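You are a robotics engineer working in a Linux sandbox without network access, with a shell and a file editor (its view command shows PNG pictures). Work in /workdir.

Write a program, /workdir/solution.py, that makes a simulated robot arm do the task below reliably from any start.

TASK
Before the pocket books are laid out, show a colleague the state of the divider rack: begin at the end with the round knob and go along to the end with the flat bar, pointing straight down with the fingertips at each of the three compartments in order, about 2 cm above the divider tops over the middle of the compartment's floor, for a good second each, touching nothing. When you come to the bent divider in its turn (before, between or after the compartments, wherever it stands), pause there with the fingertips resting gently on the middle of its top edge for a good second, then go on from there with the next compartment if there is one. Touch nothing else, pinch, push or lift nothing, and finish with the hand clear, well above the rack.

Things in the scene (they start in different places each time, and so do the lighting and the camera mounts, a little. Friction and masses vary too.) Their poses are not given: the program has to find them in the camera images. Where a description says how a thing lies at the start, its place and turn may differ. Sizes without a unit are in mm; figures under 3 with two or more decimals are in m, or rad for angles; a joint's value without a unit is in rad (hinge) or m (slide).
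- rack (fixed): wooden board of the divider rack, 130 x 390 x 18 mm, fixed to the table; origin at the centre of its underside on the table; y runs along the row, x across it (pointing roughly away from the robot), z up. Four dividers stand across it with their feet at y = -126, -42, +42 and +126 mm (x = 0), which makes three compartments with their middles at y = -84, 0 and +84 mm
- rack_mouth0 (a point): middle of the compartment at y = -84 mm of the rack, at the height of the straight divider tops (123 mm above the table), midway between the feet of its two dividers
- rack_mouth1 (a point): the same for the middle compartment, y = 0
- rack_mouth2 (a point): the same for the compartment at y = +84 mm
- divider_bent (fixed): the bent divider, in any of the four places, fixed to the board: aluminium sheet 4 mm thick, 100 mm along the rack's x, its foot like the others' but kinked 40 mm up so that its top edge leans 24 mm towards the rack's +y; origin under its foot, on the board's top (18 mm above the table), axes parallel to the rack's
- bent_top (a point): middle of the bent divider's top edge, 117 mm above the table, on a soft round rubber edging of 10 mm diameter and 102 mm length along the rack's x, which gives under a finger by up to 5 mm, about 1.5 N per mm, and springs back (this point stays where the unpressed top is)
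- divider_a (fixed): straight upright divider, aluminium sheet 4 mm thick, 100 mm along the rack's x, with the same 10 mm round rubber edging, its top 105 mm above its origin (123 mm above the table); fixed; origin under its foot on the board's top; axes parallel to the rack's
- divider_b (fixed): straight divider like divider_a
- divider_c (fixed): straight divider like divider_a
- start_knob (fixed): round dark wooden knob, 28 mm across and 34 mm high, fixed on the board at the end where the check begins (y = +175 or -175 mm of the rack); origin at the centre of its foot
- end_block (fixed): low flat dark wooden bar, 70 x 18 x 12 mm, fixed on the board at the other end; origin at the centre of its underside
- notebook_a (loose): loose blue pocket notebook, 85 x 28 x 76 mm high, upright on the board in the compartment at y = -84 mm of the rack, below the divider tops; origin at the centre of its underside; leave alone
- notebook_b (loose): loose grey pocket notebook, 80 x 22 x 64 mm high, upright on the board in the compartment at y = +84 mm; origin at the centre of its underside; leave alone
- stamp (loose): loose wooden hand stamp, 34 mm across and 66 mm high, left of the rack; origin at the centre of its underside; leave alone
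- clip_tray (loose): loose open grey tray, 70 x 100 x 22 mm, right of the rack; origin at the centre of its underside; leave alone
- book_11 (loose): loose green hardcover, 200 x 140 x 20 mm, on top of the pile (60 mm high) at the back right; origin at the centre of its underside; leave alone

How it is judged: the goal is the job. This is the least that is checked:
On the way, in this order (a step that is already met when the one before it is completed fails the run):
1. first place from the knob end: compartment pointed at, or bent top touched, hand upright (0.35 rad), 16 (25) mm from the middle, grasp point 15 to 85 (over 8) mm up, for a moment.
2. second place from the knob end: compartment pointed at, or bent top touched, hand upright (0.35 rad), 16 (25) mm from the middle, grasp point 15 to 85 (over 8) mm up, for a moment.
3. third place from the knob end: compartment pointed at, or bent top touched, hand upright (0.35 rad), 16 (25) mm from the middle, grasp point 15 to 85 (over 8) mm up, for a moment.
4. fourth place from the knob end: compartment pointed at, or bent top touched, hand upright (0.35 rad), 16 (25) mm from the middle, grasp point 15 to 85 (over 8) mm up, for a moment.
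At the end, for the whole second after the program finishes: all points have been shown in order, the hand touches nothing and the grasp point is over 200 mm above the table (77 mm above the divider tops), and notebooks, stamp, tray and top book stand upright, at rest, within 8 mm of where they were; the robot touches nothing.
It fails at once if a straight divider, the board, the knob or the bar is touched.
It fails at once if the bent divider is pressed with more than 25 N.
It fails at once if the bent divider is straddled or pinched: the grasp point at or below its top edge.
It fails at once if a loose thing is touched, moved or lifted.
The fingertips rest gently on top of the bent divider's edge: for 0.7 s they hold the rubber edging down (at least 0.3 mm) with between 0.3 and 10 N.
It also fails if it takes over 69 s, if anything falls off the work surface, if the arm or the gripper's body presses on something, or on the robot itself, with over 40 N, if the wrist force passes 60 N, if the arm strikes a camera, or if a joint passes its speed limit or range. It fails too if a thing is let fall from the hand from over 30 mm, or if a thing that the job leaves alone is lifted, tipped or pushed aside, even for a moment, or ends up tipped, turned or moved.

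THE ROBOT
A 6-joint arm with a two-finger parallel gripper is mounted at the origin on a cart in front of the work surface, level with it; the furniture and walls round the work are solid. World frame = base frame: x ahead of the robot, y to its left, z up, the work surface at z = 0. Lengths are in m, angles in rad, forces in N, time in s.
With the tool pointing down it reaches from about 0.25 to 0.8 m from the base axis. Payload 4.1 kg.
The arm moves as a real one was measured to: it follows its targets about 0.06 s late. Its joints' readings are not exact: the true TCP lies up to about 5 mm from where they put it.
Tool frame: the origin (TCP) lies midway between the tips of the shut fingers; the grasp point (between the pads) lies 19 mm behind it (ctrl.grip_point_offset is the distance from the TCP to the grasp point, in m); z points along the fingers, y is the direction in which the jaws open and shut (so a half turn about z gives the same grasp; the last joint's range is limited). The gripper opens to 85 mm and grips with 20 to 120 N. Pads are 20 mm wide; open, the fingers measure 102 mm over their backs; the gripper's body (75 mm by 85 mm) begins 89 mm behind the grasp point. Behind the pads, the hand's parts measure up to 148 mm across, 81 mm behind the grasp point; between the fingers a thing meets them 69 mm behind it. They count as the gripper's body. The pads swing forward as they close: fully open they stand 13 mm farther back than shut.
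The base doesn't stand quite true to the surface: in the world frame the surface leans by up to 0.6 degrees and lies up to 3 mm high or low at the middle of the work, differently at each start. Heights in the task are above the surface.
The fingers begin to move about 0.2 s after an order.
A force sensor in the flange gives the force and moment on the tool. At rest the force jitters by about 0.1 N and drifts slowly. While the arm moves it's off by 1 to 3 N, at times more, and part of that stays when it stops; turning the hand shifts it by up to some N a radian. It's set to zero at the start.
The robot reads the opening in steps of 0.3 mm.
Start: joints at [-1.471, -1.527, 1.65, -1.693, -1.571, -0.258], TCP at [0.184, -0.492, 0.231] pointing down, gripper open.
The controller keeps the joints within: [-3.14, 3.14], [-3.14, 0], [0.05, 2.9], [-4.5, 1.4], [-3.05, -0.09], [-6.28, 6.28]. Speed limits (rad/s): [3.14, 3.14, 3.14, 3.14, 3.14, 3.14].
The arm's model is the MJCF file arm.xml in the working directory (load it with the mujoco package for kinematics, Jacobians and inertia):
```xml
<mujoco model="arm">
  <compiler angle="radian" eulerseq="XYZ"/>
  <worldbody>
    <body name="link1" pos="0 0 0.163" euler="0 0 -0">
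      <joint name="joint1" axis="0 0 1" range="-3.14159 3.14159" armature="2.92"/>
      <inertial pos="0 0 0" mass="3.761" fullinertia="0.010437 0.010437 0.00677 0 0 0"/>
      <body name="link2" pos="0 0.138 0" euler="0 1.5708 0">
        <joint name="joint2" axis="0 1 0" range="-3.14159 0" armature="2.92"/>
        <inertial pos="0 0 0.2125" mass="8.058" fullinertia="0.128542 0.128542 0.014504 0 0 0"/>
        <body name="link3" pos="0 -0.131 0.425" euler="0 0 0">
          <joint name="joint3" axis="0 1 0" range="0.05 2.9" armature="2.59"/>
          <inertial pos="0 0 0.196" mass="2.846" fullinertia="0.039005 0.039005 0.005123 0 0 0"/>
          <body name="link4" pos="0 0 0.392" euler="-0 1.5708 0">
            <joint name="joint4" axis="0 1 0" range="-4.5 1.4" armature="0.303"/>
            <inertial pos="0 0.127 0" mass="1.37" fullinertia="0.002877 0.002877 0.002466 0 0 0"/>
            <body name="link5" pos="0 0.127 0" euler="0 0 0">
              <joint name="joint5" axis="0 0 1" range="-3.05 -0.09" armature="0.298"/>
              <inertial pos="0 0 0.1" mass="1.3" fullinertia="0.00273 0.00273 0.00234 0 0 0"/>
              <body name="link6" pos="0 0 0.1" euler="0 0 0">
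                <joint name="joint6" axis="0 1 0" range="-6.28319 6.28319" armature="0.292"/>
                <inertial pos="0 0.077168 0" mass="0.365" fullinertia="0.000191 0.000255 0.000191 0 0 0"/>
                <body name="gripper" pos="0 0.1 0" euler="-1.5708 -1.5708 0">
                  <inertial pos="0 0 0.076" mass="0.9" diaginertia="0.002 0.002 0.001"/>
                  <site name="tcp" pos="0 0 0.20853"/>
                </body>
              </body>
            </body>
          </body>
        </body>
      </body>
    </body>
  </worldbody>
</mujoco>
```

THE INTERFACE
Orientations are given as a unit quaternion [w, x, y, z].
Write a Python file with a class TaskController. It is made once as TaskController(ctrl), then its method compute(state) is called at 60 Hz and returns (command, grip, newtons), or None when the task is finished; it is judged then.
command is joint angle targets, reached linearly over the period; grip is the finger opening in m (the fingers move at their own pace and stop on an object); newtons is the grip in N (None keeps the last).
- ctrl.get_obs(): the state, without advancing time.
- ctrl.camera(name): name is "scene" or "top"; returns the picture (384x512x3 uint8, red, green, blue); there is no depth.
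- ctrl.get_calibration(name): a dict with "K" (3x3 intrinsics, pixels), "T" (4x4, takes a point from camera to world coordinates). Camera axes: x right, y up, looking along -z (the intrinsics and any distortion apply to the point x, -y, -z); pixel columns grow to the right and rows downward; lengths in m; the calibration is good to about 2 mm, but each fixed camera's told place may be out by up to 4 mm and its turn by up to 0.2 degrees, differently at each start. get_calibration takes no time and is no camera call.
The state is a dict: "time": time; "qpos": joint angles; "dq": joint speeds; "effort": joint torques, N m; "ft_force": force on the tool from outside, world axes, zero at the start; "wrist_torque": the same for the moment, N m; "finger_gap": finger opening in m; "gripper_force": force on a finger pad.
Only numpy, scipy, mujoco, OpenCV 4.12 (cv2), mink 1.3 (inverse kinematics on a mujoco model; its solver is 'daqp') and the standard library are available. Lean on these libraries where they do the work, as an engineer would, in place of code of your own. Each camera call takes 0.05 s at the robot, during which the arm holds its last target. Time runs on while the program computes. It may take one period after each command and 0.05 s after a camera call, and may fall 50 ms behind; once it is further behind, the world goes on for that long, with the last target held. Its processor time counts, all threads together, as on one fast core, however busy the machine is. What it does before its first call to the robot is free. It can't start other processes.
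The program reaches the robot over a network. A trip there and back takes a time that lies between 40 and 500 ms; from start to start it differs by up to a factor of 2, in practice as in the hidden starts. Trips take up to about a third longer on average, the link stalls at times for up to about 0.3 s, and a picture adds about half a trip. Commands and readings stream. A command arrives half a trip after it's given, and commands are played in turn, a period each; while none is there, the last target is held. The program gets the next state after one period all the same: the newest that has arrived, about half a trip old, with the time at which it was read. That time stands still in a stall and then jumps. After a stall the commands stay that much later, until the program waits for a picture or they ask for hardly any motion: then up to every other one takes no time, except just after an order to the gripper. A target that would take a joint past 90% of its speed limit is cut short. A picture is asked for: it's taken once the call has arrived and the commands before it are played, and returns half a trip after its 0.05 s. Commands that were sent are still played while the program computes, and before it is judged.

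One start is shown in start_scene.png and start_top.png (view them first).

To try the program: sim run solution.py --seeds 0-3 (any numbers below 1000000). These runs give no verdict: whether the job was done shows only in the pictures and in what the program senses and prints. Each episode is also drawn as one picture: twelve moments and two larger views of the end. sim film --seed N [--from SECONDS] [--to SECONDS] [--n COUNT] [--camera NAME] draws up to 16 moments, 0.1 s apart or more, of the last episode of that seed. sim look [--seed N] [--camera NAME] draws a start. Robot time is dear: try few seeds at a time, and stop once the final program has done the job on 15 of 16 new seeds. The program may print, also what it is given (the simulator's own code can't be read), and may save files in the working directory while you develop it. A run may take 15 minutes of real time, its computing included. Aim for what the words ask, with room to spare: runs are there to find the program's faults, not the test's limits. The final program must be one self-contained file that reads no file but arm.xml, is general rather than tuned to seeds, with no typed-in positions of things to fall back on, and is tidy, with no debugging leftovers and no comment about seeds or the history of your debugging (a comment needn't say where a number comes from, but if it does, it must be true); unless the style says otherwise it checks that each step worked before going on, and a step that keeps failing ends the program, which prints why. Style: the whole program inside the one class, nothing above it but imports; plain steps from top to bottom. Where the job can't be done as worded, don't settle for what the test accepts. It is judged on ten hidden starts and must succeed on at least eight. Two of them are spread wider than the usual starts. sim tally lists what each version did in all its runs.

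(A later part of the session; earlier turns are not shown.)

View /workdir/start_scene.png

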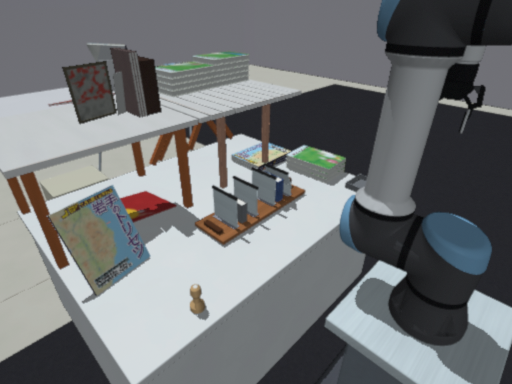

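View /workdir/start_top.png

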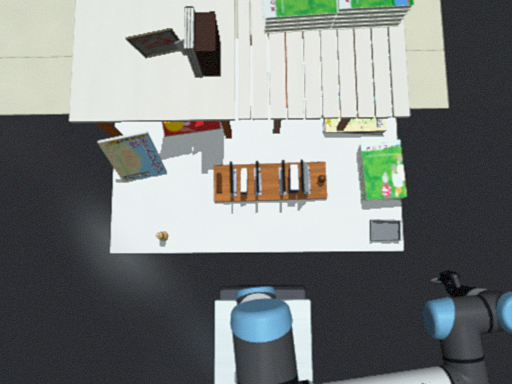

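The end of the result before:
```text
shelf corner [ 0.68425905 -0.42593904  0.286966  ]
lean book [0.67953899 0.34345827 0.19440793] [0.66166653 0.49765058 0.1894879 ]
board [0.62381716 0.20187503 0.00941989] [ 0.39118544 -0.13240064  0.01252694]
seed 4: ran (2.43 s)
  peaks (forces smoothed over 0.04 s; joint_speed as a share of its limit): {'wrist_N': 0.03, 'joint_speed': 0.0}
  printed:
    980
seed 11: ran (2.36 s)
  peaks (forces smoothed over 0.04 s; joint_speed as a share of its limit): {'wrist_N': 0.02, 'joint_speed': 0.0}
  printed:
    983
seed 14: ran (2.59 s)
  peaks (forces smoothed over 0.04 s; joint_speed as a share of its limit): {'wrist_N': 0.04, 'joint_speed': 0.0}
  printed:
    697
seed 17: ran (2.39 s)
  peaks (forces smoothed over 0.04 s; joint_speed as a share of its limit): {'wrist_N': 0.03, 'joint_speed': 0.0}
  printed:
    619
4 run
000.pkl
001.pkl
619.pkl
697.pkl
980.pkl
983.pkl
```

```bash
cd /workdir; cat > solution.py <<'E'
import cv2
import mink
import mujoco
import numpy as np
from scipy.ndimage import gaussian_filter, map_coordinates
from scipy.optimize import minimize
from scipy.spatial.transform import Rotation


class TaskController:
    """Shows the rack's compartments and its bent divider in turn, from the knob to the bar."""

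    DT = 1 / 60

    # The rack, in its own frame (m).
    BOARD_HALF = np.array([0.065, 0.195])
    BOARD_TOP = 0.018
    DIVIDER_Y = (-0.126, -0.042, 0.042, 0.126)
    COMPARTMENT_Y = (-0.084, 0.0, 0.084)
    STRAIGHT_TOP = 0.123
    BENT_TOP = 0.117
    BENT_LEAN = 0.024
    EDGING_RADIUS = 0.005
    EDGING_STIFFNESS = 1500.0   # N/m
    END_Y = 0.175

    # The motions.
    POINT_HEIGHT = 0.020        # fingertips above the straight divider tops
    STAND_OFF = 0.080           # the hand goes up and down this far in front of the row
    CLEAR_HEIGHT = 0.250
    DWELL = 1.3                 # s
    TOUCH_RANGE = 0.011         # the bent top is felt for this far above and below its seen height
    TOUCH_SPEED = 0.003         # m/s
    REST_FORCE = 3.0            # N

    class Failure(Exception):
        """A step did not work."""

    def __init__(self, ctrl):
        self.ctrl = ctrl
        self.model = mujoco.MjModel.from_xml_path("arm.xml")
        self.ik = mink.Configuration(self.model)
        self.fk = mink.Configuration(self.model)
        self.ik_task = mink.FrameTask("tcp", "site", position_cost=1.0, orientation_cost=0.3)
        self.ik_limits = [mink.ConfigurationLimit(self.model)]
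        self.state = None
        self.command = None     # the last joint targets
        self.target = None      # the last TCP target
        self.hand = None        # the hand's orientation over the rack
        self.steps = self.job()

    def compute(self, state):
        self.state = state
        if self.command is None:
            self.command = np.array(state["qpos"])
        try:
            next(self.steps)
        except StopIteration:
            return None
        except self.Failure as reason:
            print(f"Stopped: {reason}")
            return None
        return self.command, 0.0, 20.0      # the fingers stay lightly shut, as a pointer

    # ------------------------------------------------------------------ the job

    def job(self):
        # 1. Find the rack, its bent divider and its knob end.
        origin, yaw, bent, knob_side = self.look()
        axes = Rotation.from_euler("z", yaw).as_matrix()

        # 2. List the four places in order from the knob.
        height = self.STRAIGHT_TOP + self.POINT_HEIGHT
        places = [(y, False) for y in self.COMPARTMENT_Y]
        places.append((self.DIVIDER_Y[bent] + self.BENT_LEAN, True))
        places.sort(reverse=knob_side > 0)
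        route = [(origin + axes @ [0, y, height], is_bent) for y, is_bent in places]

        # 3. Come down in front of the first place: a shelf overhangs the far side of the table.
        self.hand = self.pointing_down(axes[:, 0])
        front = -self.STAND_OFF * axes[:, 0]
        up = np.array([0, 0, self.CLEAR_HEIGHT - height])
        yield from self.swing_to(route[0][0] + front + up)
        yield from self.move_to(route[0][0] + front)

        # 4. Show each place.
        for point, is_bent in route:
            yield from self.move_to(point)
            if is_bent:
                yield from self.rest_on_edge(origin[2] + self.BENT_TOP)
                yield from self.move_to(point)
            else:
                yield from self.hold(self.DWELL)
                print(f"Pointed at the compartment under {self.tcp().round(3)}")

        # 5. Leave by the front and finish well above the rack.
        yield from self.move_to(route[-1][0] + front)
        yield from self.move_to(route[-1][0] + front + up)
        print("All four places shown; the hand is clear.")

    def rest_on_edge(self, edge_height):
        """Feels for the edging below the hand and rests on it with a light force."""
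        x, y, _ = self.target
        lowest = edge_height - self.TOUCH_RANGE
        for _ in range(3):
            yield from self.move_to([x, y, edge_height + self.TOUCH_RANGE])
            yield from self.hold(0.3)
            free = (yield from self.hold(0.4)).mean()

            # Creep down until the force rises.
            recent = [0.0] * 5
            while np.median(recent) < 0.5 * self.REST_FORCE and self.target[2] > lowest:
                self.aim(self.target - [0, 0, self.TOUCH_SPEED * self.DT])
                yield
                recent = recent[1:] + [self.state["ft_force"][2] - free]

            # The readings arrive late, so set the depth from the height at which they were taken.
            force = np.median(recent)
            for _ in range(4):
                depth = (self.REST_FORCE - force) / self.EDGING_STIFFNESS
                yield from self.move_to([x, y, max(self.tcp()[2] - depth, lowest)], tolerance=0.0004)
                force = (yield from self.hold(0.3)).mean() - free
                if abs(force - self.REST_FORCE) < 0.8:
                    break
            else:
                continue
            resting = yield from self.hold(self.DWELL)
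            place = self.tcp()

            # The sensor drifts, but a true contact force goes away when the fingers lift.
            yield from self.move_to([x, y, place[2] + 0.006], speed=0.01)
            resting -= (yield from self.hold(0.3)).mean()
            if 1.0 < resting.min() and resting.max() < 7.0:
                print(f"Rested on the bent divider at {place.round(3)} with {resting.mean():.1f} N")
                return
        yield from self.move_to([x, y, edge_height + 2 * self.TOUCH_RANGE])
        raise self.Failure("no steady, gentle contact with the bent divider in three tries")

    # ------------------------------------------------------------------ moving

    def measured_pose(self):
        self.fk.update(np.array(self.state["qpos"]))
        return self.fk.get_transform_frame_to_world("tcp", "site")

    def tcp(self):
        return self.measured_pose().translation()

    def pointing_down(self, along):
        """Both fingertips in line along the dividers, so that the pads' width lies across them."""
        jaws_now = self.measured_pose().rotation().as_matrix()[:, 1]
        jaws = along if along @ jaws_now > 0 else -along
        down = np.array([0.0, 0.0, -1.0])
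        return mink.SO3.from_matrix(np.column_stack([np.cross(jaws, down), jaws, down]))

    def solve(self, point):
        """Joint angles, near the last command, that put the fingertips at the point."""
        self.ik.update(self.command)
        self.ik_task.set_target(mink.SE3.from_rotation_and_translation(self.hand, point))
        for _ in range(200):
            error = np.linalg.norm(self.ik_task.compute_error(self.ik))
            if error < 1e-5:
                return self.ik.q
            step = mink.solve_ik(self.ik, [self.ik_task], 1.0, "daqp", 1e-6, limits=self.ik_limits)
            self.ik.integrate_inplace(step, min(1.0, 0.1 / np.abs(step).max()))
        raise self.Failure(f"{point.round(3)} is out of reach")

    def aim(self, point):
        self.target = np.array(point, dtype=float)
        self.command = self.solve(self.target)

    def ramp(self, duration):
        """Minimum-jerk shares of the way, one for each period."""
        t = np.linspace(0, 1, int(max(duration, 0.4) / self.DT) + 1)[1:]
        return t ** 3 * (10 - 15 * t + 6 * t ** 2)

    def swing_to(self, point):
        """A long move, in joint space."""
        start = self.command
        self.aim(point)
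        change = self.command - start
        for share in self.ramp(1.0 + np.abs(change).max() / 0.8):
            self.command = start + share * change
            yield
        yield from self.arrive(0.002)

    def move_to(self, point, speed=0.08, tolerance=0.001):
        """A straight move of the fingertips."""
        start, change = self.target, point - self.target
        for share in self.ramp(0.3 + np.linalg.norm(change) / speed):
            self.aim(start + share * change)
            yield
        yield from self.arrive(tolerance)

    def arrive(self, tolerance):
        deadline = self.state["time"] + 3.0
        while np.linalg.norm(self.tcp() - self.target) > tolerance:
            if self.state["time"] > deadline:
                raise self.Failure(f"the hand did not get to {self.target.round(3)}")
            yield

    def hold(self, duration):
        """Keeps still for a time on the robot's clock; returns the upward forces read meanwhile."""
        end = self.state["time"] + duration
        forces = []
        while self.state["time"] < end:
            yield
            forces.append(self.state["ft_force"][2])
        return np.array(forces)

    # ------------------------------------------------------------------ seeing

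    def look(self):
        """Returns the rack's origin and yaw, the bent divider's index and the sign of the knob's y."""
        pictures = {"top": [], "scene": []}
        for _ in range(3):
            views = []
            for name, taken in pictures.items():
                taken.append(self.ctrl.camera(name))
                views.append(self.make_view(np.mean(taken, axis=0), self.ctrl.get_calibration(name)))
            try:
                return self.read_rack(*views)
            except self.Failure as reason:
                problem = reason
        raise problem

    def read_rack(self, top, scene):
        top_pose = self.fit_board(top, self.find_board(top))
        scene_pose = self.fit_board(scene, top_pose)
        if np.linalg.norm(top_pose[:2] - scene_pose[:2]) > 0.025 or abs(top_pose[2] - scene_pose[2]) > 0.06:
            raise self.Failure("the two cameras disagree on where the rack is")
        bent = self.find_bent(((top, top_pose), (scene, scene_pose)))
        knob_side = self.find_knob(top, top_pose)
        origin = self.triangulate(((top, top_pose), (scene, scene_pose)))
        yaw = (top_pose[2] + scene_pose[2]) / 2
        print(f"Rack at {origin.round(3)}, turned {yaw:.2f} rad; bent divider at "
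              f"y = {self.DIVIDER_Y[bent]:+.3f}, knob at y = {knob_side * self.END_Y:+.3f}")
        return origin, yaw, bent, knob_side

    def make_view(self, picture, calibration):
        """The calibration, with maps of how wood-coloured and how bright each pixel is."""
        red, green, blue = np.moveaxis(picture.astype(np.float32), 2, 0)
        warmth = (red - np.maximum(blue, 2 * green - red)) / (red + 20)
        return {"K": np.array(calibration["K"]), "T": np.array(calibration["T"]),
                "wood": gaussian_filter(np.clip(warmth / 0.4, 0, 1), 0.7),
                "bright": np.log(red + 10)}

    def project(self, view, pose, points):
        """Pixels of points given in the frame of a rack that stands at pose (x, y, yaw)."""
        world = Rotation.from_euler("z", pose[2]).apply(points) + [pose[0], pose[1], 0]
        seen = (world - view["T"][:3, 3]) @ view["T"][:3, :3] * [1, -1, -1] @ view["K"].T
        return seen[:, :2] / seen[:, 2:]

    def sample(self, image, pixels):
        return map_coordinates(image, [pixels[..., 1], pixels[..., 0]], order=1, mode="nearest")

    def plan(self, view, layer, pose, xs, ys, z):
        """A map resampled on a level grid, indexed [x, y]."""
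        x, y = np.meshgrid(xs, ys, indexing="ij")
        points = np.column_stack([x.ravel(), y.ravel(), np.full(x.size, z)])
        return self.sample(view[layer], self.project(view, pose, points)).reshape(x.shape)

    def find_board(self, view):
        """Rough pose: the board-sized patch in reach that is most wooden against its surroundings."""
        xs, ys = np.arange(0.05, 1.0, 0.005), np.arange(-0.8, 0.8, 0.005)
        wood = self.plan(view, "wood", np.zeros(3), xs, ys, self.BOARD_TOP)
        x, y = np.mgrid[-44:45, -44:45] * 0.005
        best_score, best_pose = 0.3, None
        for yaw in np.arange(-1.2, 1.21, 0.04):
            c, s = np.cos(yaw), np.sin(yaw)
            outside = np.maximum(abs(c * x + s * y) - self.BOARD_HALF[0], abs(c * y - s * x) - self.BOARD_HALF[1])
            board, rim = outside < 0, (outside >= 0) & (outside < 0.02)
            score = cv2.filter2D(wood, -1, board / board.sum() - rim / rim.sum())
            _, peak, _, (j, i) = cv2.minMaxLoc(score)
            if peak > best_score:
                best_score, best_pose = peak, np.array([xs[i], ys[j], yaw])
        if best_pose is None:
            raise self.Failure("the rack's board is not in the top picture")
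        return best_pose

    def outline_contrast(self, view, pose, reach):
        """How much more wooden it is just inside the board's silhouette than just outside."""
        hx, hy = self.BOARD_HALF
        corners = [[x, y, z] for x in (-hx, hx) for y in (-hy, hy) for z in (0, self.BOARD_TOP)]
        hull = cv2.convexHull(self.project(view, pose, corners).astype(np.float32))[:, 0]
        sides = np.roll(hull, -1, axis=0) - hull
        lengths = np.linalg.norm(sides, axis=1)
        inward = reach * np.column_stack([-sides[:, 1], sides[:, 0]]) / lengths[:, None]
        line = hull + np.linspace(0.02, 0.98, 80)[:, None, None] * sides
        contrast = self.sample(view["wood"], line + inward) - self.sample(view["wood"], line - inward)
        return np.average(contrast.mean(axis=0), weights=lengths)

    def fit_board(self, view, pose):
        """Refines the pose on the board's outline, from coarse to fine."""
        for reach in (4.0, 2.0, 1.2):
            simplex = np.vstack([pose, pose + reach * np.diag([0.002, 0.002, 0.01])])
            fit = minimize(lambda p: -self.outline_contrast(view, p, reach), pose, method="Nelder-Mead",
                           options={"initial_simplex": simplex, "xatol": 1e-4, "fatol": 1e-4})
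            pose = fit.x
        if -fit.fun < 0.25:
            raise self.Failure("the board's outline does not fit the picture")
        return pose

    def edging_contrast(self, view, pose, y, top):
        """How clearly a dark line runs where an edging with this y and top height would be."""
        xs = np.linspace(-0.045, 0.045, 30)
        line = self.project(view, pose, [[x, y, top - self.EDGING_RADIUS] for x in xs])
        along = (line[-1] - line[0]) / np.linalg.norm(line[-1] - line[0])
        across = np.arange(-4, 4.1, 0.5)[:, None, None] * np.array([-along[1], along[0]])
        profile = self.sample(view["bright"], line + across).mean(axis=1)
        return min(profile[:4].max(), profile[-4:].max()) - profile[6:-6].min()

    def find_bent(self, fits):
        """The divider whose edging is seen in the leaning place rather than the upright one."""
        leaning = np.array([sum(self.edging_contrast(view, pose, y + self.BENT_LEAN, self.BENT_TOP)
                                - self.edging_contrast(view, pose, y, self.STRAIGHT_TOP)
                                for view, pose in fits) for y in self.DIVIDER_Y])
        self.dbg_bent = leaning
        runner_up, best = np.sort(leaning)[-2:]
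        if best - runner_up < 0.3:
            raise self.Failure("cannot tell which divider is bent")
        return int(np.argmax(leaning))

    def find_knob(self, view, pose):
        """Sign of the knob's y: one end must look like a dark disc, the other like a dark bar."""
        xs, ys = np.arange(-0.050, 0.0501, 0.002), np.arange(-0.016, 0.0161, 0.002)
        x, y = np.meshgrid(xs, ys, indexing="ij")
        shapes = ((np.hypot(x, y) < 0.014, 0.022), ((abs(x) < 0.035) & (abs(y) < 0.009), 0.010))
        roundness = []
        for side in (-1, 1):
            match = []
            for shape, height in shapes:
                patch = self.plan(view, "bright", pose, xs, ys + side * self.END_Y, self.BOARD_TOP + height)
                match.append(np.corrcoef(-patch.ravel(), gaussian_filter(1.0 * shape, 1).ravel())[0, 1])
            roundness.append(match[0] - match[1])
        self.dbg_knob = roundness
        if abs(roundness[1] - roundness[0]) < 0.1:
            raise self.Failure("cannot tell the knob from the bar")
        return 1 if roundness[1] > roundness[0] else -1

    def triangulate(self, fits):
        """The rack's origin: nearest to both lines of sight and to the table's nominal plane."""
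        normal = np.diag([0, 0, 1 / 0.002 ** 2])
        right = np.zeros(3)
        for view, pose in fits:
            point = np.array([pose[0], pose[1], 0.0])
            sight = point - view["T"][:3, 3]
            variance = 0.002 ** 2 + 0.0015 ** 2 * (sight @ sight)     # the camera's place and turn
            weight = (np.eye(3) - np.outer(sight, sight) / (sight @ sight)) / variance
            normal = normal + weight
            right = right + weight @ point
        return np.linalg.solve(normal, right)
E
cat > off.py <<'E'
import pickle,glob,cv2,numpy as np,time,sys
from solution import TaskController as C
np.set_printoptions(precision=4,suppress=True)
c=C(None);rows=[]
for f in (sys.argv[1:] or sorted(glob.glob('data/*.pkl'))):
    d=pickle.load(open(f,'rb'));t=time.process_time()
    V=[c.make_view(d[n][0],d[n+'_cal']) for n in('top','scene')]
    p0=c.find_board(V[0]);P=[c.fit_board(V[0],p0)];P.append(c.fit_board(V[1],P[0]))
    print(f,P,(P[1]-P[0])*1e3,[round(c.outline_contrast(v,p,1.2),2) for v,p in zip(V,P)])
    o,yaw,b,k=c.read_rack(*V);print('   ',c.dbg_bent,np.array(c.dbg_knob),time.process_time()-t)
    r=[]
    for n,v,p in zip(('top','scene'),V,P):
        m=np.round(c.project(v,p,[[0,0,.05]])[0]).astype(int)-[70,45]
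        im=cv2.resize(d[n][0][m[1]:m[1]+90,m[0]:m[0]+140],None,fx=4,fy=4,interpolation=cv2.INTER_CUBIC)
        def L(pts,col):
            u=(c.project(v,p,pts)-m+.5)*4-.5;cv2.polylines(im,[(u*16).astype('i4')],False,col,1,cv2.LINE_AA,4)
        for z in(0,.018):L([[x*.065,y*.195,z] for x,y in((1,1),(1,-1),(-1,-1),(-1,1),(1,1))],(0,0,255))
        for i,y in enumerate(c.DIVIDER_Y):L([[x,y+.024*(i==b),.118-.006*(i==b)] for x in(-.051,.051)],(255,0,0) if i==b else (0,255,0))
        L([[.014*np.cos(a),k*.175+.014*np.sin(a),.04] for a in np.linspace(0,6.3,20)],(0,255,255))
        r.append(im)
    rows.append(np.hstack(r))
if len(rows)%2:rows.append(rows[0]*0)
cv2.imwrite('z.png',np.vstack([np.hstack(rows[i:i+2]) for i in range(0,len(rows),2)])[...,::-1])
E
python3 off.py
```

View /workdir/z.png

```text
data/000.pkl [array([0.5013, 0.0141, 0.2692]), array([0.5089, 0.0067, 0.2757])] [ 7.5546 -7.4311  6.4681] [np.float32(0.78), np.float32(0.4)]
Rack at [0.503 0.012 0.002], turned 0.27 rad; bent divider at y = -0.126, knob at y = +0.175
    [ 1.7093 -1.8823 -1.6401 -1.8525] [-0.509   0.5422] 2.196480471
data/001.pkl [array([ 0.5101,  0.0388, -0.2924]), array([ 0.5102,  0.0306, -0.291 ])] [ 0.0757 -8.2444  1.4719] [np.float32(0.77), np.float32(0.36)]
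Rack at [0.509 0.035 0.001], turned -0.29 rad; bent divider at y = +0.042, knob at y = -0.175
    [-0.6787 -1.3694  1.9205 -1.4847] [ 0.5251 -0.5413] 2.2446623759999995
data/619.pkl [array([ 0.5794, -0.0483, -0.081 ]), array([ 0.592 , -0.0534, -0.077 ])] [12.6199 -5.1202  3.9768] [np.float32(0.71), np.float32(0.37)]
Rack at [ 0.583 -0.048  0.002], turned -0.08 rad; bent divider at y = +0.042, knob at y = +0.175
    [-1.6147 -1.5894  1.3568 -1.6081] [-0.4337  0.2974] 2.224729602
data/697.pkl [array([0.426 , 0.0534, 0.2175]), array([0.4336, 0.0479, 0.2268])] [ 7.58  -5.464  9.23 ] [np.float32(0.75), np.float32(0.33)]
Rack at [0.428 0.052 0.001], turned 0.22 rad; bent divider at y = +0.042, knob at y = +0.175
    [-1.4133 -1.6011  1.4843 -1.6483] [-0.5009  0.4216] 2.227769181000001
data/980.pkl [array([ 0.5897, -0.1078, -0.2545]), array([ 0.6056, -0.1176, -0.2334])] [15.8082 -9.808  21.1222] [np.float32(0.73), np.float32(0.4)]
Rack at [ 0.594 -0.108  0.002], turned -0.24 rad; bent divider at y = -0.042, knob at y = -0.175
    [-1.8049  2.2217 -2.207  -1.7219] [ 0.4581 -0.5204] 2.2848952660000013
data/983.pkl [array([ 0.4721,  0.0444, -0.2813]), array([ 0.4768,  0.044 , -0.2747])] [ 4.7888 -0.3875  6.5856] [np.float32(0.75), np.float32(0.44)]
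Rack at [0.474 0.045 0.   ], turned -0.28 rad; bent divider at y = +0.042, knob at y = -0.175
    [-1.8809 -2.1428  1.7007 -1.8857] [ 0.4486 -0.3541] 2.28113409
```

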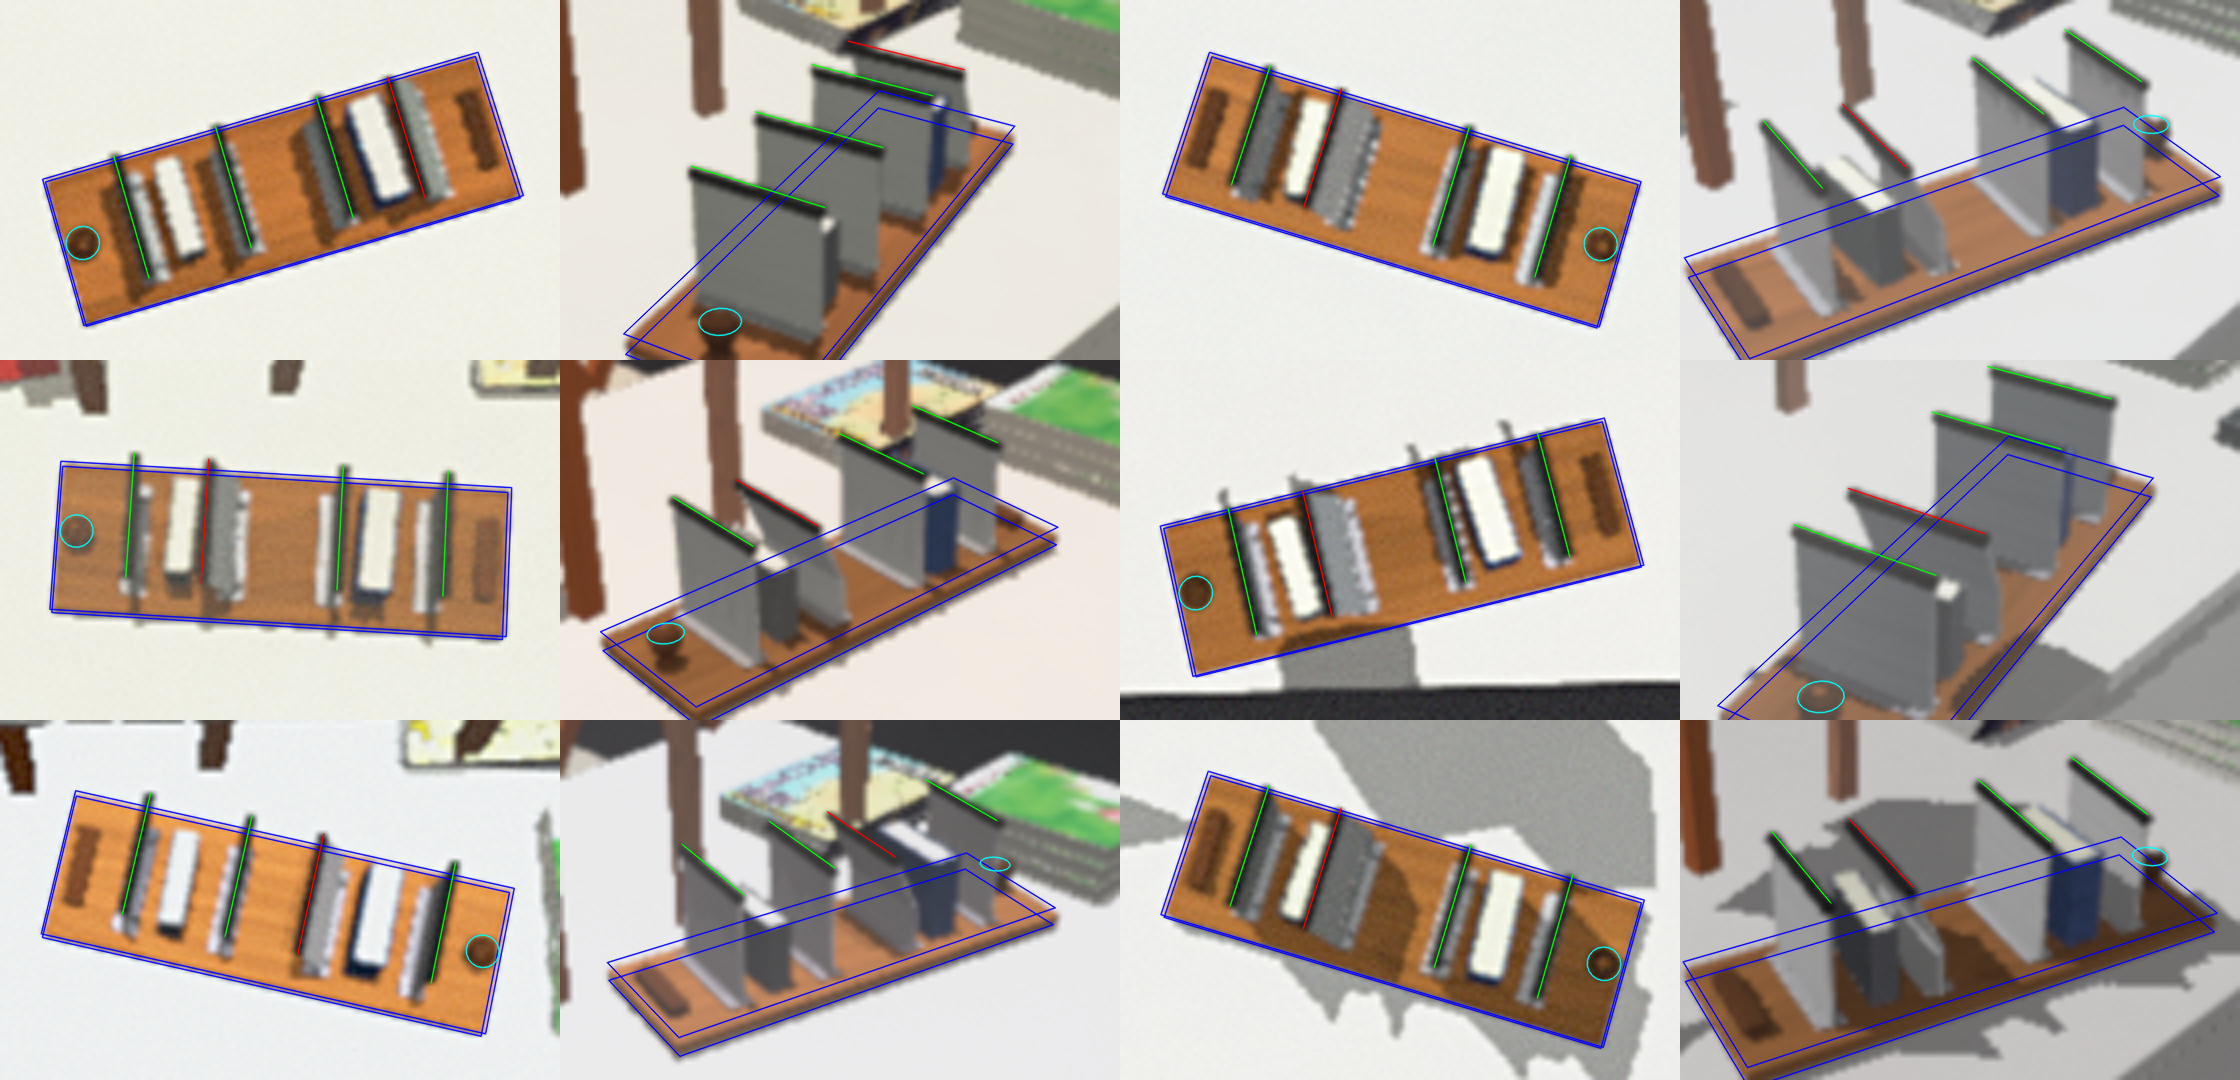

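```bash
cd /workdir; python3 - <<'E'
s=open('solution.py').read()
a=s.index("    def read_rack(");b=s.index("    def project(")
s=s[:a]+'''    def read_rack(self, top, scene):
        pose = self.find_board(top)
        pose = self.refine(lambda p: self.contrast(top, "wood", p, self.board_corners(), 2.0), pose, 0.005)
        if self.contrast(top, "wood", pose, self.board_corners(), 2.0) < 0.4:
            raise self.Failure("the board's outline does not fit the top picture")
        bent = self.find_bent(top, pose)
        knob_side = self.find_knob(top, pose)

        top_pose = self.fit_rack(top, pose, bent)
        scene_pose = self.fit_rack(scene, top_pose, bent)
        if np.linalg.norm(top_pose[:2] - scene_pose[:2]) > 0.03 or abs(top_pose[2] - scene_pose[2]) > 0.06:
            raise self.Failure("the two cameras disagree on where the rack is")
        self.dbg_poses = [top_pose, scene_pose]
        origin = self.triangulate(((top, top_pose), (scene, scene_pose)))
        yaw = (top_pose[2] + scene_pose[2]) / 2
        print(f"Rack at {origin.round(3)}, turned {yaw:.2f} rad; bent divider at "
              f"y = {self.DIVIDER_Y[bent]:+.3f}, knob at y = {knob_side * self.END_Y:+.3f}")
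        return origin, yaw, bent, knob_side

    def make_view(self, picture, calibration):
        """The calibration and maps of the picture: "wood" and "bright" bear shadows well,
        "warm" and "dark" are linear in the pixel values and so keep edges in place."""
        red, green, blue = np.moveaxis(picture.astype(np.float32), 2, 0)
        wood = (red - np.maximum(blue, 2 * green - red)) / (red + 20)
        return {"K": np.array(calibration["K"]), "T": np.array(calibration["T"]),
                "wood": gaussian_filter(np.clip(wood / 0.4, 0, 1), 0.7),
                "bright": np.log(red + 10),
                "warm": gaussian_filter((red - blue) / 255, 0.6),
                "dark": gaussian_filter(-red / 255, 0.6)}

'''+s[b:]
a=s.index("    def outline_contrast(");b=s.index("    def edging_contrast(")
s=s[:a]+'''    def board_corners(self):
        hx, hy = self.BOARD_HALF
        return np.array([[x, y, z] for x in (-hx, hx) for y in (-hy, hy) for z in (0, self.BOARD_TOP)])

    def edging_rims(self, y, top):
        """Points round both ends of a divider's rubber edging."""
        r = self.EDGING_RADIUS
        return np.array([[x, y + r * np.cos(a), top - r + r * np.sin(a)]
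                         for x in (-0.051, 0.051) for a in np.arange(12) * np.pi / 6])

    def contrast(self, view, layer, pose, solid, reach):
        """A map's mean step from `reach` pixels outside a convex solid's silhouette to as far inside."""
        hull = cv2.convexHull(self.project(view, pose, solid).astype(np.float32))[:, 0]
        sides = np.roll(hull, -1, axis=0) - hull
        lengths = np.linalg.norm(sides, axis=1)
        inward = reach * np.column_stack([-sides[:, 1], sides[:, 0]]) / lengths[:, None]
        line = hull + np.linspace(0.01, 0.99, 50)[:, None, None] * sides
        inside, outside = self.sample(view[layer], np.array([line + inward, line - inward]))
        return np.average((inside - outside).mean(axis=0), weights=lengths)

    def refine(self, score, pose, step):
        """The nearby pose with the highest score."""
        simplex = np.vstack([pose, pose + step * np.diag([1, 1, 4])])
        return minimize(lambda p: -score(p), pose, method="Nelder-Mead",
                        options={"initial_simplex": simplex, "xatol": 2e-4, "fatol": 1e-3}).x

    def fit_rack(self, view, pose, bent):
        """The pose in one picture, from the silhouettes of the board and of the four edgings."""
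        board = self.board_corners()
        edgings = [self.edging_rims(y + self.BENT_LEAN, self.BENT_TOP) if i == bent
                   else self.edging_rims(y, self.STRAIGHT_TOP) for i, y in enumerate(self.DIVIDER_Y)]

        def score(p, reach):
            return (4 * self.contrast(view, "warm", p, board, reach)
                    + sum(self.contrast(view, "dark", p, edging, reach) for edging in edgings))

        shifts = np.linspace(-0.016, 0.016, 9)
        pose = max((pose + [dx, dy, 0] for dx in shifts for dy in shifts), key=lambda p: score(p, 1.5))
        return self.refine(lambda p: score(p, 0.7), pose, 0.002)

'''+s[b:]
a=s.index("    def find_bent(");b=s.index("        self.dbg_bent")
s=s[:a]+'''    def find_bent(self, view, pose):
        """The divider whose edging is seen in the leaning place rather than the upright one."""
        leaning = np.array([self.edging_contrast(view, pose, y + self.BENT_LEAN, self.BENT_TOP)
                            - self.edging_contrast(view, pose, y, self.STRAIGHT_TOP) for y in self.DIVIDER_Y])
'''+s[b:]
s=s.replace("np.arange(-1.2, 1.21, 0.04)","np.arange(-1.2, 1.21, 0.06)")
open('solution.py','w').write(s)
s=open('off.py').read()
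a=s.index("    p0=");b=s.index("    r=[]")
s=s[:a]+"    o,yaw,b,k=c.read_rack(*V);P=c.dbg_poses;print('   ',f,(P[1]-P[0])*1e3,c.dbg_bent,np.array(c.dbg_knob),time.process_time()-t)\n"+s[b:]
open('off.py','w').write(s)
E
python3 off.py
for s in $(seq 19 80); do sim look --seed $s --camera top; done >/dev/null
cat > off2.py <<'E'
import pickle,glob,cv2,numpy as np
from solution import TaskController as C
np.set_printoptions(precision=2,suppress=True)
c=C(None);cal=pickle.load(open('data/001.pkl','rb'))['top_cal'];T=[]
for i in range(2,81):
    im=cv2.imread('pics/look_%d.png'%i)[...,::-1]
    v=c.make_view(im,cal)
    try:
        p=c.find_board(v);f=lambda p:c.contrast(v,'wood',p,c.board_corners(),2.);p=c.refine(f,p,.005)
        b=c.find_bent(v,p);k=c.find_knob(v,p)
        print(i,p,'%.2f'%f(p),b,k,c.dbg_bent,np.array(c.dbg_knob))
    except c.Failure as e: print(i,'FAIL',e)
E
python3 off2.py
```

View /workdir/z.png

```text
Rack at [0.503 0.015 0.   ], turned 0.28 rad; bent divider at y = -0.126, knob at y = +0.175
    data/000.pkl [ 2.9903  0.5652 26.0507] [ 1.2272 -0.9344 -0.9007 -1.1938] [-0.502   0.5423] 1.108800285
Rack at [ 0.507  0.036 -0.   ], turned -0.29 rad; bent divider at y = +0.042, knob at y = -0.175
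    data/001.pkl [-4.9328 -3.3252 -3.0456] [-0.0302 -0.734   1.0913 -0.8131] [ 0.513  -0.5371] 1.19591271
Rack at [ 0.584 -0.047  0.001], turned -0.08 rad; bent divider at y = +0.042, knob at y = +0.175
    data/619.pkl [11.1556 -0.3672 16.8136] [-0.6632 -0.6701  0.585  -0.6852] [-0.4251  0.285 ] 1.0934568889999996
Rack at [0.427 0.055 0.   ], turned 0.22 rad; bent divider at y = +0.042, knob at y = +0.175
    data/697.pkl [ 3.1375 -1.0789  9.7058] [-0.9148 -1.1575  1.2181 -1.4488] [-0.5014  0.4222] 1.0615361970000006
Rack at [ 0.594 -0.107  0.002], turned -0.25 rad; bent divider at y = -0.042, knob at y = -0.175
    data/980.pkl [12.7603 -5.0228 11.0817] [-1.2071  1.233  -1.4925 -1.2869] [ 0.4634 -0.5143] 1.0578219070000001
Rack at [ 0.474  0.047 -0.   ], turned -0.29 rad; bent divider at y = +0.042, knob at y = -0.175
    data/983.pkl [ 4.1214  3.9444 -3.3199] [-0.7832 -0.9949  0.8174 -0.6696] [ 0.4473 -0.3423] 1.0458070309999998
2 [ 0.51  0.08 -0.21] 0.89 1 -1 [-0.9   0.81 -0.51 -0.4 ] [ 0.24 -0.32]
3 [ 0.6  -0.08  0.07] 0.86 2 1 [-1.15 -0.89  1.21 -1.19] [-0.53  0.44]
4 [ 0.59 -0.08 -0.22] 0.90 1 -1 [-1.26  1.18 -1.45 -1.33] [ 0.47 -0.53]
5 [ 0.47  0.11 -0.11] 0.83 3 -1 [-0.84 -1.21 -0.72  1.07] [ 0.57 -0.07]
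6 [ 0.58  0.07 -0.09] 0.84 1 1 [-0.92  0.56 -0.4  -0.34] [-0.41  0.34]
7 [ 0.51  0.12 -0.15] 0.94 0 1 [ 1.07 -1.13 -0.72 -0.7 ] [-0.48  0.48]
8 [0.49 0.09 0.2 ] 0.88 2 -1 [-1.27 -0.76  1.04 -0.84] [ 0.52 -0.43]
9 [0.47 0.03 0.16] 0.88 3 -1 [-0.96 -1.25 -0.97  0.96] [ 0.35 -0.05]
10 [ 0.49  0.06 -0.18] 0.83 2 1 [-0.53 -0.7   0.71 -0.45] [-0.42  0.36]
11 [ 0.47  0.05 -0.29] 0.92 2 -1 [-0.76 -1.    0.8  -0.71] [ 0.44 -0.39]
12 [ 0.5   0.13 -0.22] 0.82 3 -1 [-1.14 -1.52 -0.55  1.21] [ 0.46 -0.23]
13 [ 0.51  0.06 -0.12] 0.90 1 1 [-0.76  0.75 -0.44 -0.63] [-0.48  0.52]
14 [0.42 0.06 0.25] 0.90 2 1 [-0.98 -1.15  1.22 -1.48] [-0.52  0.43]
15 [ 0.46 -0.01 -0.26] 0.93 0 -1 [ 0.89 -0.59 -0.58 -0.86] [ 0.52 -0.48]
16 [ 0.54  0.06 -0.09] 0.84 3 -1 [-1.29 -1.25 -1.09  1.02] [0.42 0.03]
17 [ 0.61 -0.04 -0.06] 0.88 2 1 [-0.72 -0.66  0.61 -0.76] [-0.4   0.28]
18 [ 0.48 -0.   -0.24] 0.83 2 -1 [-1.06 -1.28  1.06 -0.59] [ 0.41 -0.4 ]
19 [ 0.57  0.06 -0.24] 0.81 0 1 [ 1.03 -0.91 -0.43 -0.34] [-0.38  0.33]
20 [ 0.5  -0.02  0.04] 0.86 2 1 [-0.3  -0.65  1.34 -0.72] [-0.28  0.26]
21 [ 0.54 -0.   -0.27] 0.80 2 1 [-0.64 -0.56  0.58 -0.56] [-0.39  0.36]
22 [0.55 0.08 0.08] 0.83 0 1 [ 1.3  -0.74 -0.37 -0.81] [-0.45  0.45]
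23 [ 0.5  -0.01 -0.26] 0.82 2 -1 [-0.72 -0.67  0.85 -0.42] [ 0.28 -0.27]
24 [0.6  0.03 0.  ] 0.90 1 1 [-1.4   1.24 -1.25 -1.45] [-0.49  0.33]
25 [ 0.61 -0.05 -0.1 ] 0.80 0 -1 [ 0.63 -0.54 -0.5  -0.42] [ 0.01 -0.42]
26 [ 0.56 -0.02  0.14] 0.83 3 1 [-0.68 -0.94 -0.83  0.63] [-0.47  0.55]
27 [ 0.5  -0.   -0.12] 0.84 2 -1 [-0.89 -0.93  0.93 -0.95] [ 0.34 -0.43]
28 [ 0.57  0.1  -0.25] 0.87 1 -1 [-1.29  1.07 -0.48 -0.59] [ 0.37 -0.53]
29 [ 0.47 -0.06 -0.14] 0.90 0 -1 [ 0.98 -1.21 -1.19 -1.53] [ 0.45 -0.47]
30 [ 0.61 -0.03  0.04] 0.83 1 1 [-0.77  0.76 -0.63 -0.65] [-0.3   0.05]
31 [ 0.61 -0.04 -0.02] 0.80 0 -1 [ 1.22 -0.58 -1.12 -0.99] [ 0.24 -0.41]
32 [ 0.46  0.15 -0.1 ] 0.92 0 -1 [ 1.19 -1.57 -0.09 -0.34] [ 0.54 -0.56]
33 [ 0.42 -0.01 -0.13] 0.91 0 1 [ 0.94 -0.95 -0.81 -0.99] [-0.4   0.23]
34 [0.47 0.1  0.12] 0.92 2 -1 [-0.46 -0.55  0.62 -0.5 ] [ 0.52 -0.5 ]
35 FAIL cannot tell which divider is bent
36 [ 0.49 -0.   -0.05] 0.86 1 -1 [-0.67  0.77 -0.84 -1.09] [ 0.41 -0.51]
37 [ 0.58 -0.08  0.11] 0.86 3 -1 [-1.21 -0.32 -0.95  0.79] [ 0.35 -0.43]
38 [ 0.44 -0.11  0.09] 0.93 0 1 [ 0.73 -0.59 -0.43 -0.64] [-0.56  0.55]
39 [ 0.49  0.06 -0.1 ] 0.90 0 1 [ 1.31 -1.24 -0.42 -0.85] [-0.47  0.48]
40 [ 0.5  -0.07 -0.28] 0.90 1 -1 [-0.69  0.6  -0.18 -0.67] [ 0.57 -0.47]
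41 [0.47 0.15 0.19] 0.86 3 1 [-0.52 -0.58 -0.02  1.02] [-0.51  0.28]
42 [0.57 0.08 0.1 ] 0.81 0 1 [ 0.73 -0.74 -0.51 -0.58] [-0.48  0.32]
43 [ 0.52 -0.02  0.23] 0.90 2 -1 [-0.81 -1.02  1.21 -1.39] [ 0.46 -0.48]
44 [ 0.55 -0.05  0.3 ] 0.88 2 -1 [-0.94 -0.8   1.24 -1.05] [ 0.35 -0.28]
45 [ 0.5  -0.01  0.2 ] 0.89 2 -1 [-0.83 -0.83  0.9  -1.19] [ 0.3  -0.39]
46 [ 0.47 -0.02  0.09] 0.91 1 -1 [-0.82  0.76 -1.13 -1.47] [ 0.53 -0.48]
47 [ 0.54  0.09 -0.2 ] 0.90 1 -1 [-1.17  0.97 -0.18 -0.7 ] [ 0.48 -0.56]
48 [0.6  0.07 0.14] 0.84 0 -1 [ 1.19 -1.23 -1.1  -1.31] [ 0.27 -0.45]
49 [ 0.6  -0.04  0.05] 0.82 3 -1 [-0.56 -0.7  -0.88  0.66] [ 0.45 -0.47]
50 [0.52 0.09 0.27] 0.86 0 1 [ 0.79 -0.72 -0.9  -0.87] [-0.45  0.4 ]
51 [ 0.44 -0.04 -0.18] 0.92 1 -1 [-1.16  0.83 -0.54 -0.89] [ 0.52 -0.51]
52 [ 0.53  0.03 -0.29] 0.86 2 1 [-0.99 -1.03  1.31 -0.83] [-0.37  0.26]
53 [0.52 0.07 0.25] 0.89 1 1 [-0.81  1.23 -0.95 -1.53] [-0.51  0.41]
54 [0.45 0.11 0.05] 0.84 3 1 [-0.67 -0.7  -0.6   0.5 ] [-0.47  0.5 ]
55 [ 0.58  0.03 -0.14] 0.89 3 1 [-1.39 -1.3  -1.05  1.03] [-0.55  0.46]
56 [ 0.56 -0.06  0.17] 0.85 0 -1 [ 1.08 -0.45 -0.98 -0.94] [ 0.3  -0.32]
57 [ 0.54  0.05 -0.09] 0.86 2 1 [-1.33 -1.1   1.   -0.81] [-0.35  0.4 ]
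58 [ 0.58  0.01 -0.18] 0.82 2 -1 [-0.42 -0.41  0.65 -0.48] [ 0.41 -0.4 ]
59 [ 0.47  0.01 -0.05] 0.85 2 1 [-1.16 -0.8   0.52 -0.41] [-0.47  0.45]
60 [ 0.53 -0.11  0.29] 0.90 3 1 [-0.58 -0.49 -0.58  0.51] [-0.38  0.41]
61 [0.43 0.11 0.15] 0.94 0 1 [ 1.03 -0.96 -0.53 -0.79] [-0.51  0.51]
62 [ 0.58  0.04 -0.12] 0.87 3 1 [-1.58 -1.06 -0.42  1.14] [-0.48  0.38]
63 [ 0.58 -0.03  0.  ] 0.80 1 1 [-0.45  0.58 -0.54 -0.57] [-0.34  0.41]
64 [ 0.54  0.09 -0.11] 0.87 1 1 [-1.43  0.88 -0.22 -0.6 ] [-0.5   0.48]
65 [ 0.56  0.12 -0.15] 0.86 0 1 [ 1.05 -0.91 -0.62 -0.8 ] [-0.39  0.05]
66 [0.61 0.02 0.08] 0.79 2 -1 [-0.97 -0.72  1.   -1.22] [ 0.46 -0.39]
67 [ 0.52  0.03 -0.13] 0.81 3 -1 [-0.63 -0.76 -0.76  0.97] [0.31 0.03]
68 [ 0.58 -0.01  0.06] 0.77 0 -1 [ 0.69 -0.66 -0.67 -0.67] [ 0.09 -0.36]
69 [0.48 0.02 0.15] 0.84 3 1 [-0.45 -0.57 -0.69  0.48] [-0.38  0.47]
70 [0.48 0.05 0.26] 0.80 1 -1 [-0.39  0.52 -0.46 -0.46] [ 0.34 -0.33]
71 [ 0.56 -0.09  0.07] 0.77 3 -1 [-0.27 -0.17 -0.39  0.3 ] [ 0.33 -0.35]
72 [ 0.55 -0.01 -0.23] 0.84 2 1 [-0.46 -0.44  0.63 -0.64] [-0.45  0.54]
73 [0.49 0.13 0.28] 0.88 3 1 [-1.39 -1.08 -0.28  0.75] [-0.49  0.41]
74 [0.55 0.11 0.11] 0.84 1 -1 [-0.77  0.89 -0.59 -0.77] [ 0.53 -0.41]
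75 [0.55 0.03 0.11] 0.80 0 -1 [ 1.18 -1.53 -0.92 -0.65] [ 0.29 -0.39]
76 [0.53 0.11 0.13] 0.91 0 -1 [ 1.1  -1.12 -0.82 -1.15] [ 0.15 -0.33]
77 [ 0.62  0.02 -0.1 ] 0.82 3 1 [-1.09 -0.96 -0.83  0.87] [-0.32  0.3 ]
78 [0.56 0.03 0.19] 0.85 2 1 [-1.01 -1.33  1.1  -1.58] [-0.49  0.49]
79 [ 0.55 -0.03 -0.3 ] 0.79 0 -1 [ 0.53 -0.58 -0.32 -0.54] [ 0.57 -0.51]
80 [ 0.48 -0.02  0.07] 0.89 1 1 [-1.02  1.01 -0.28 -0.87] [-0.51  0.54]
```

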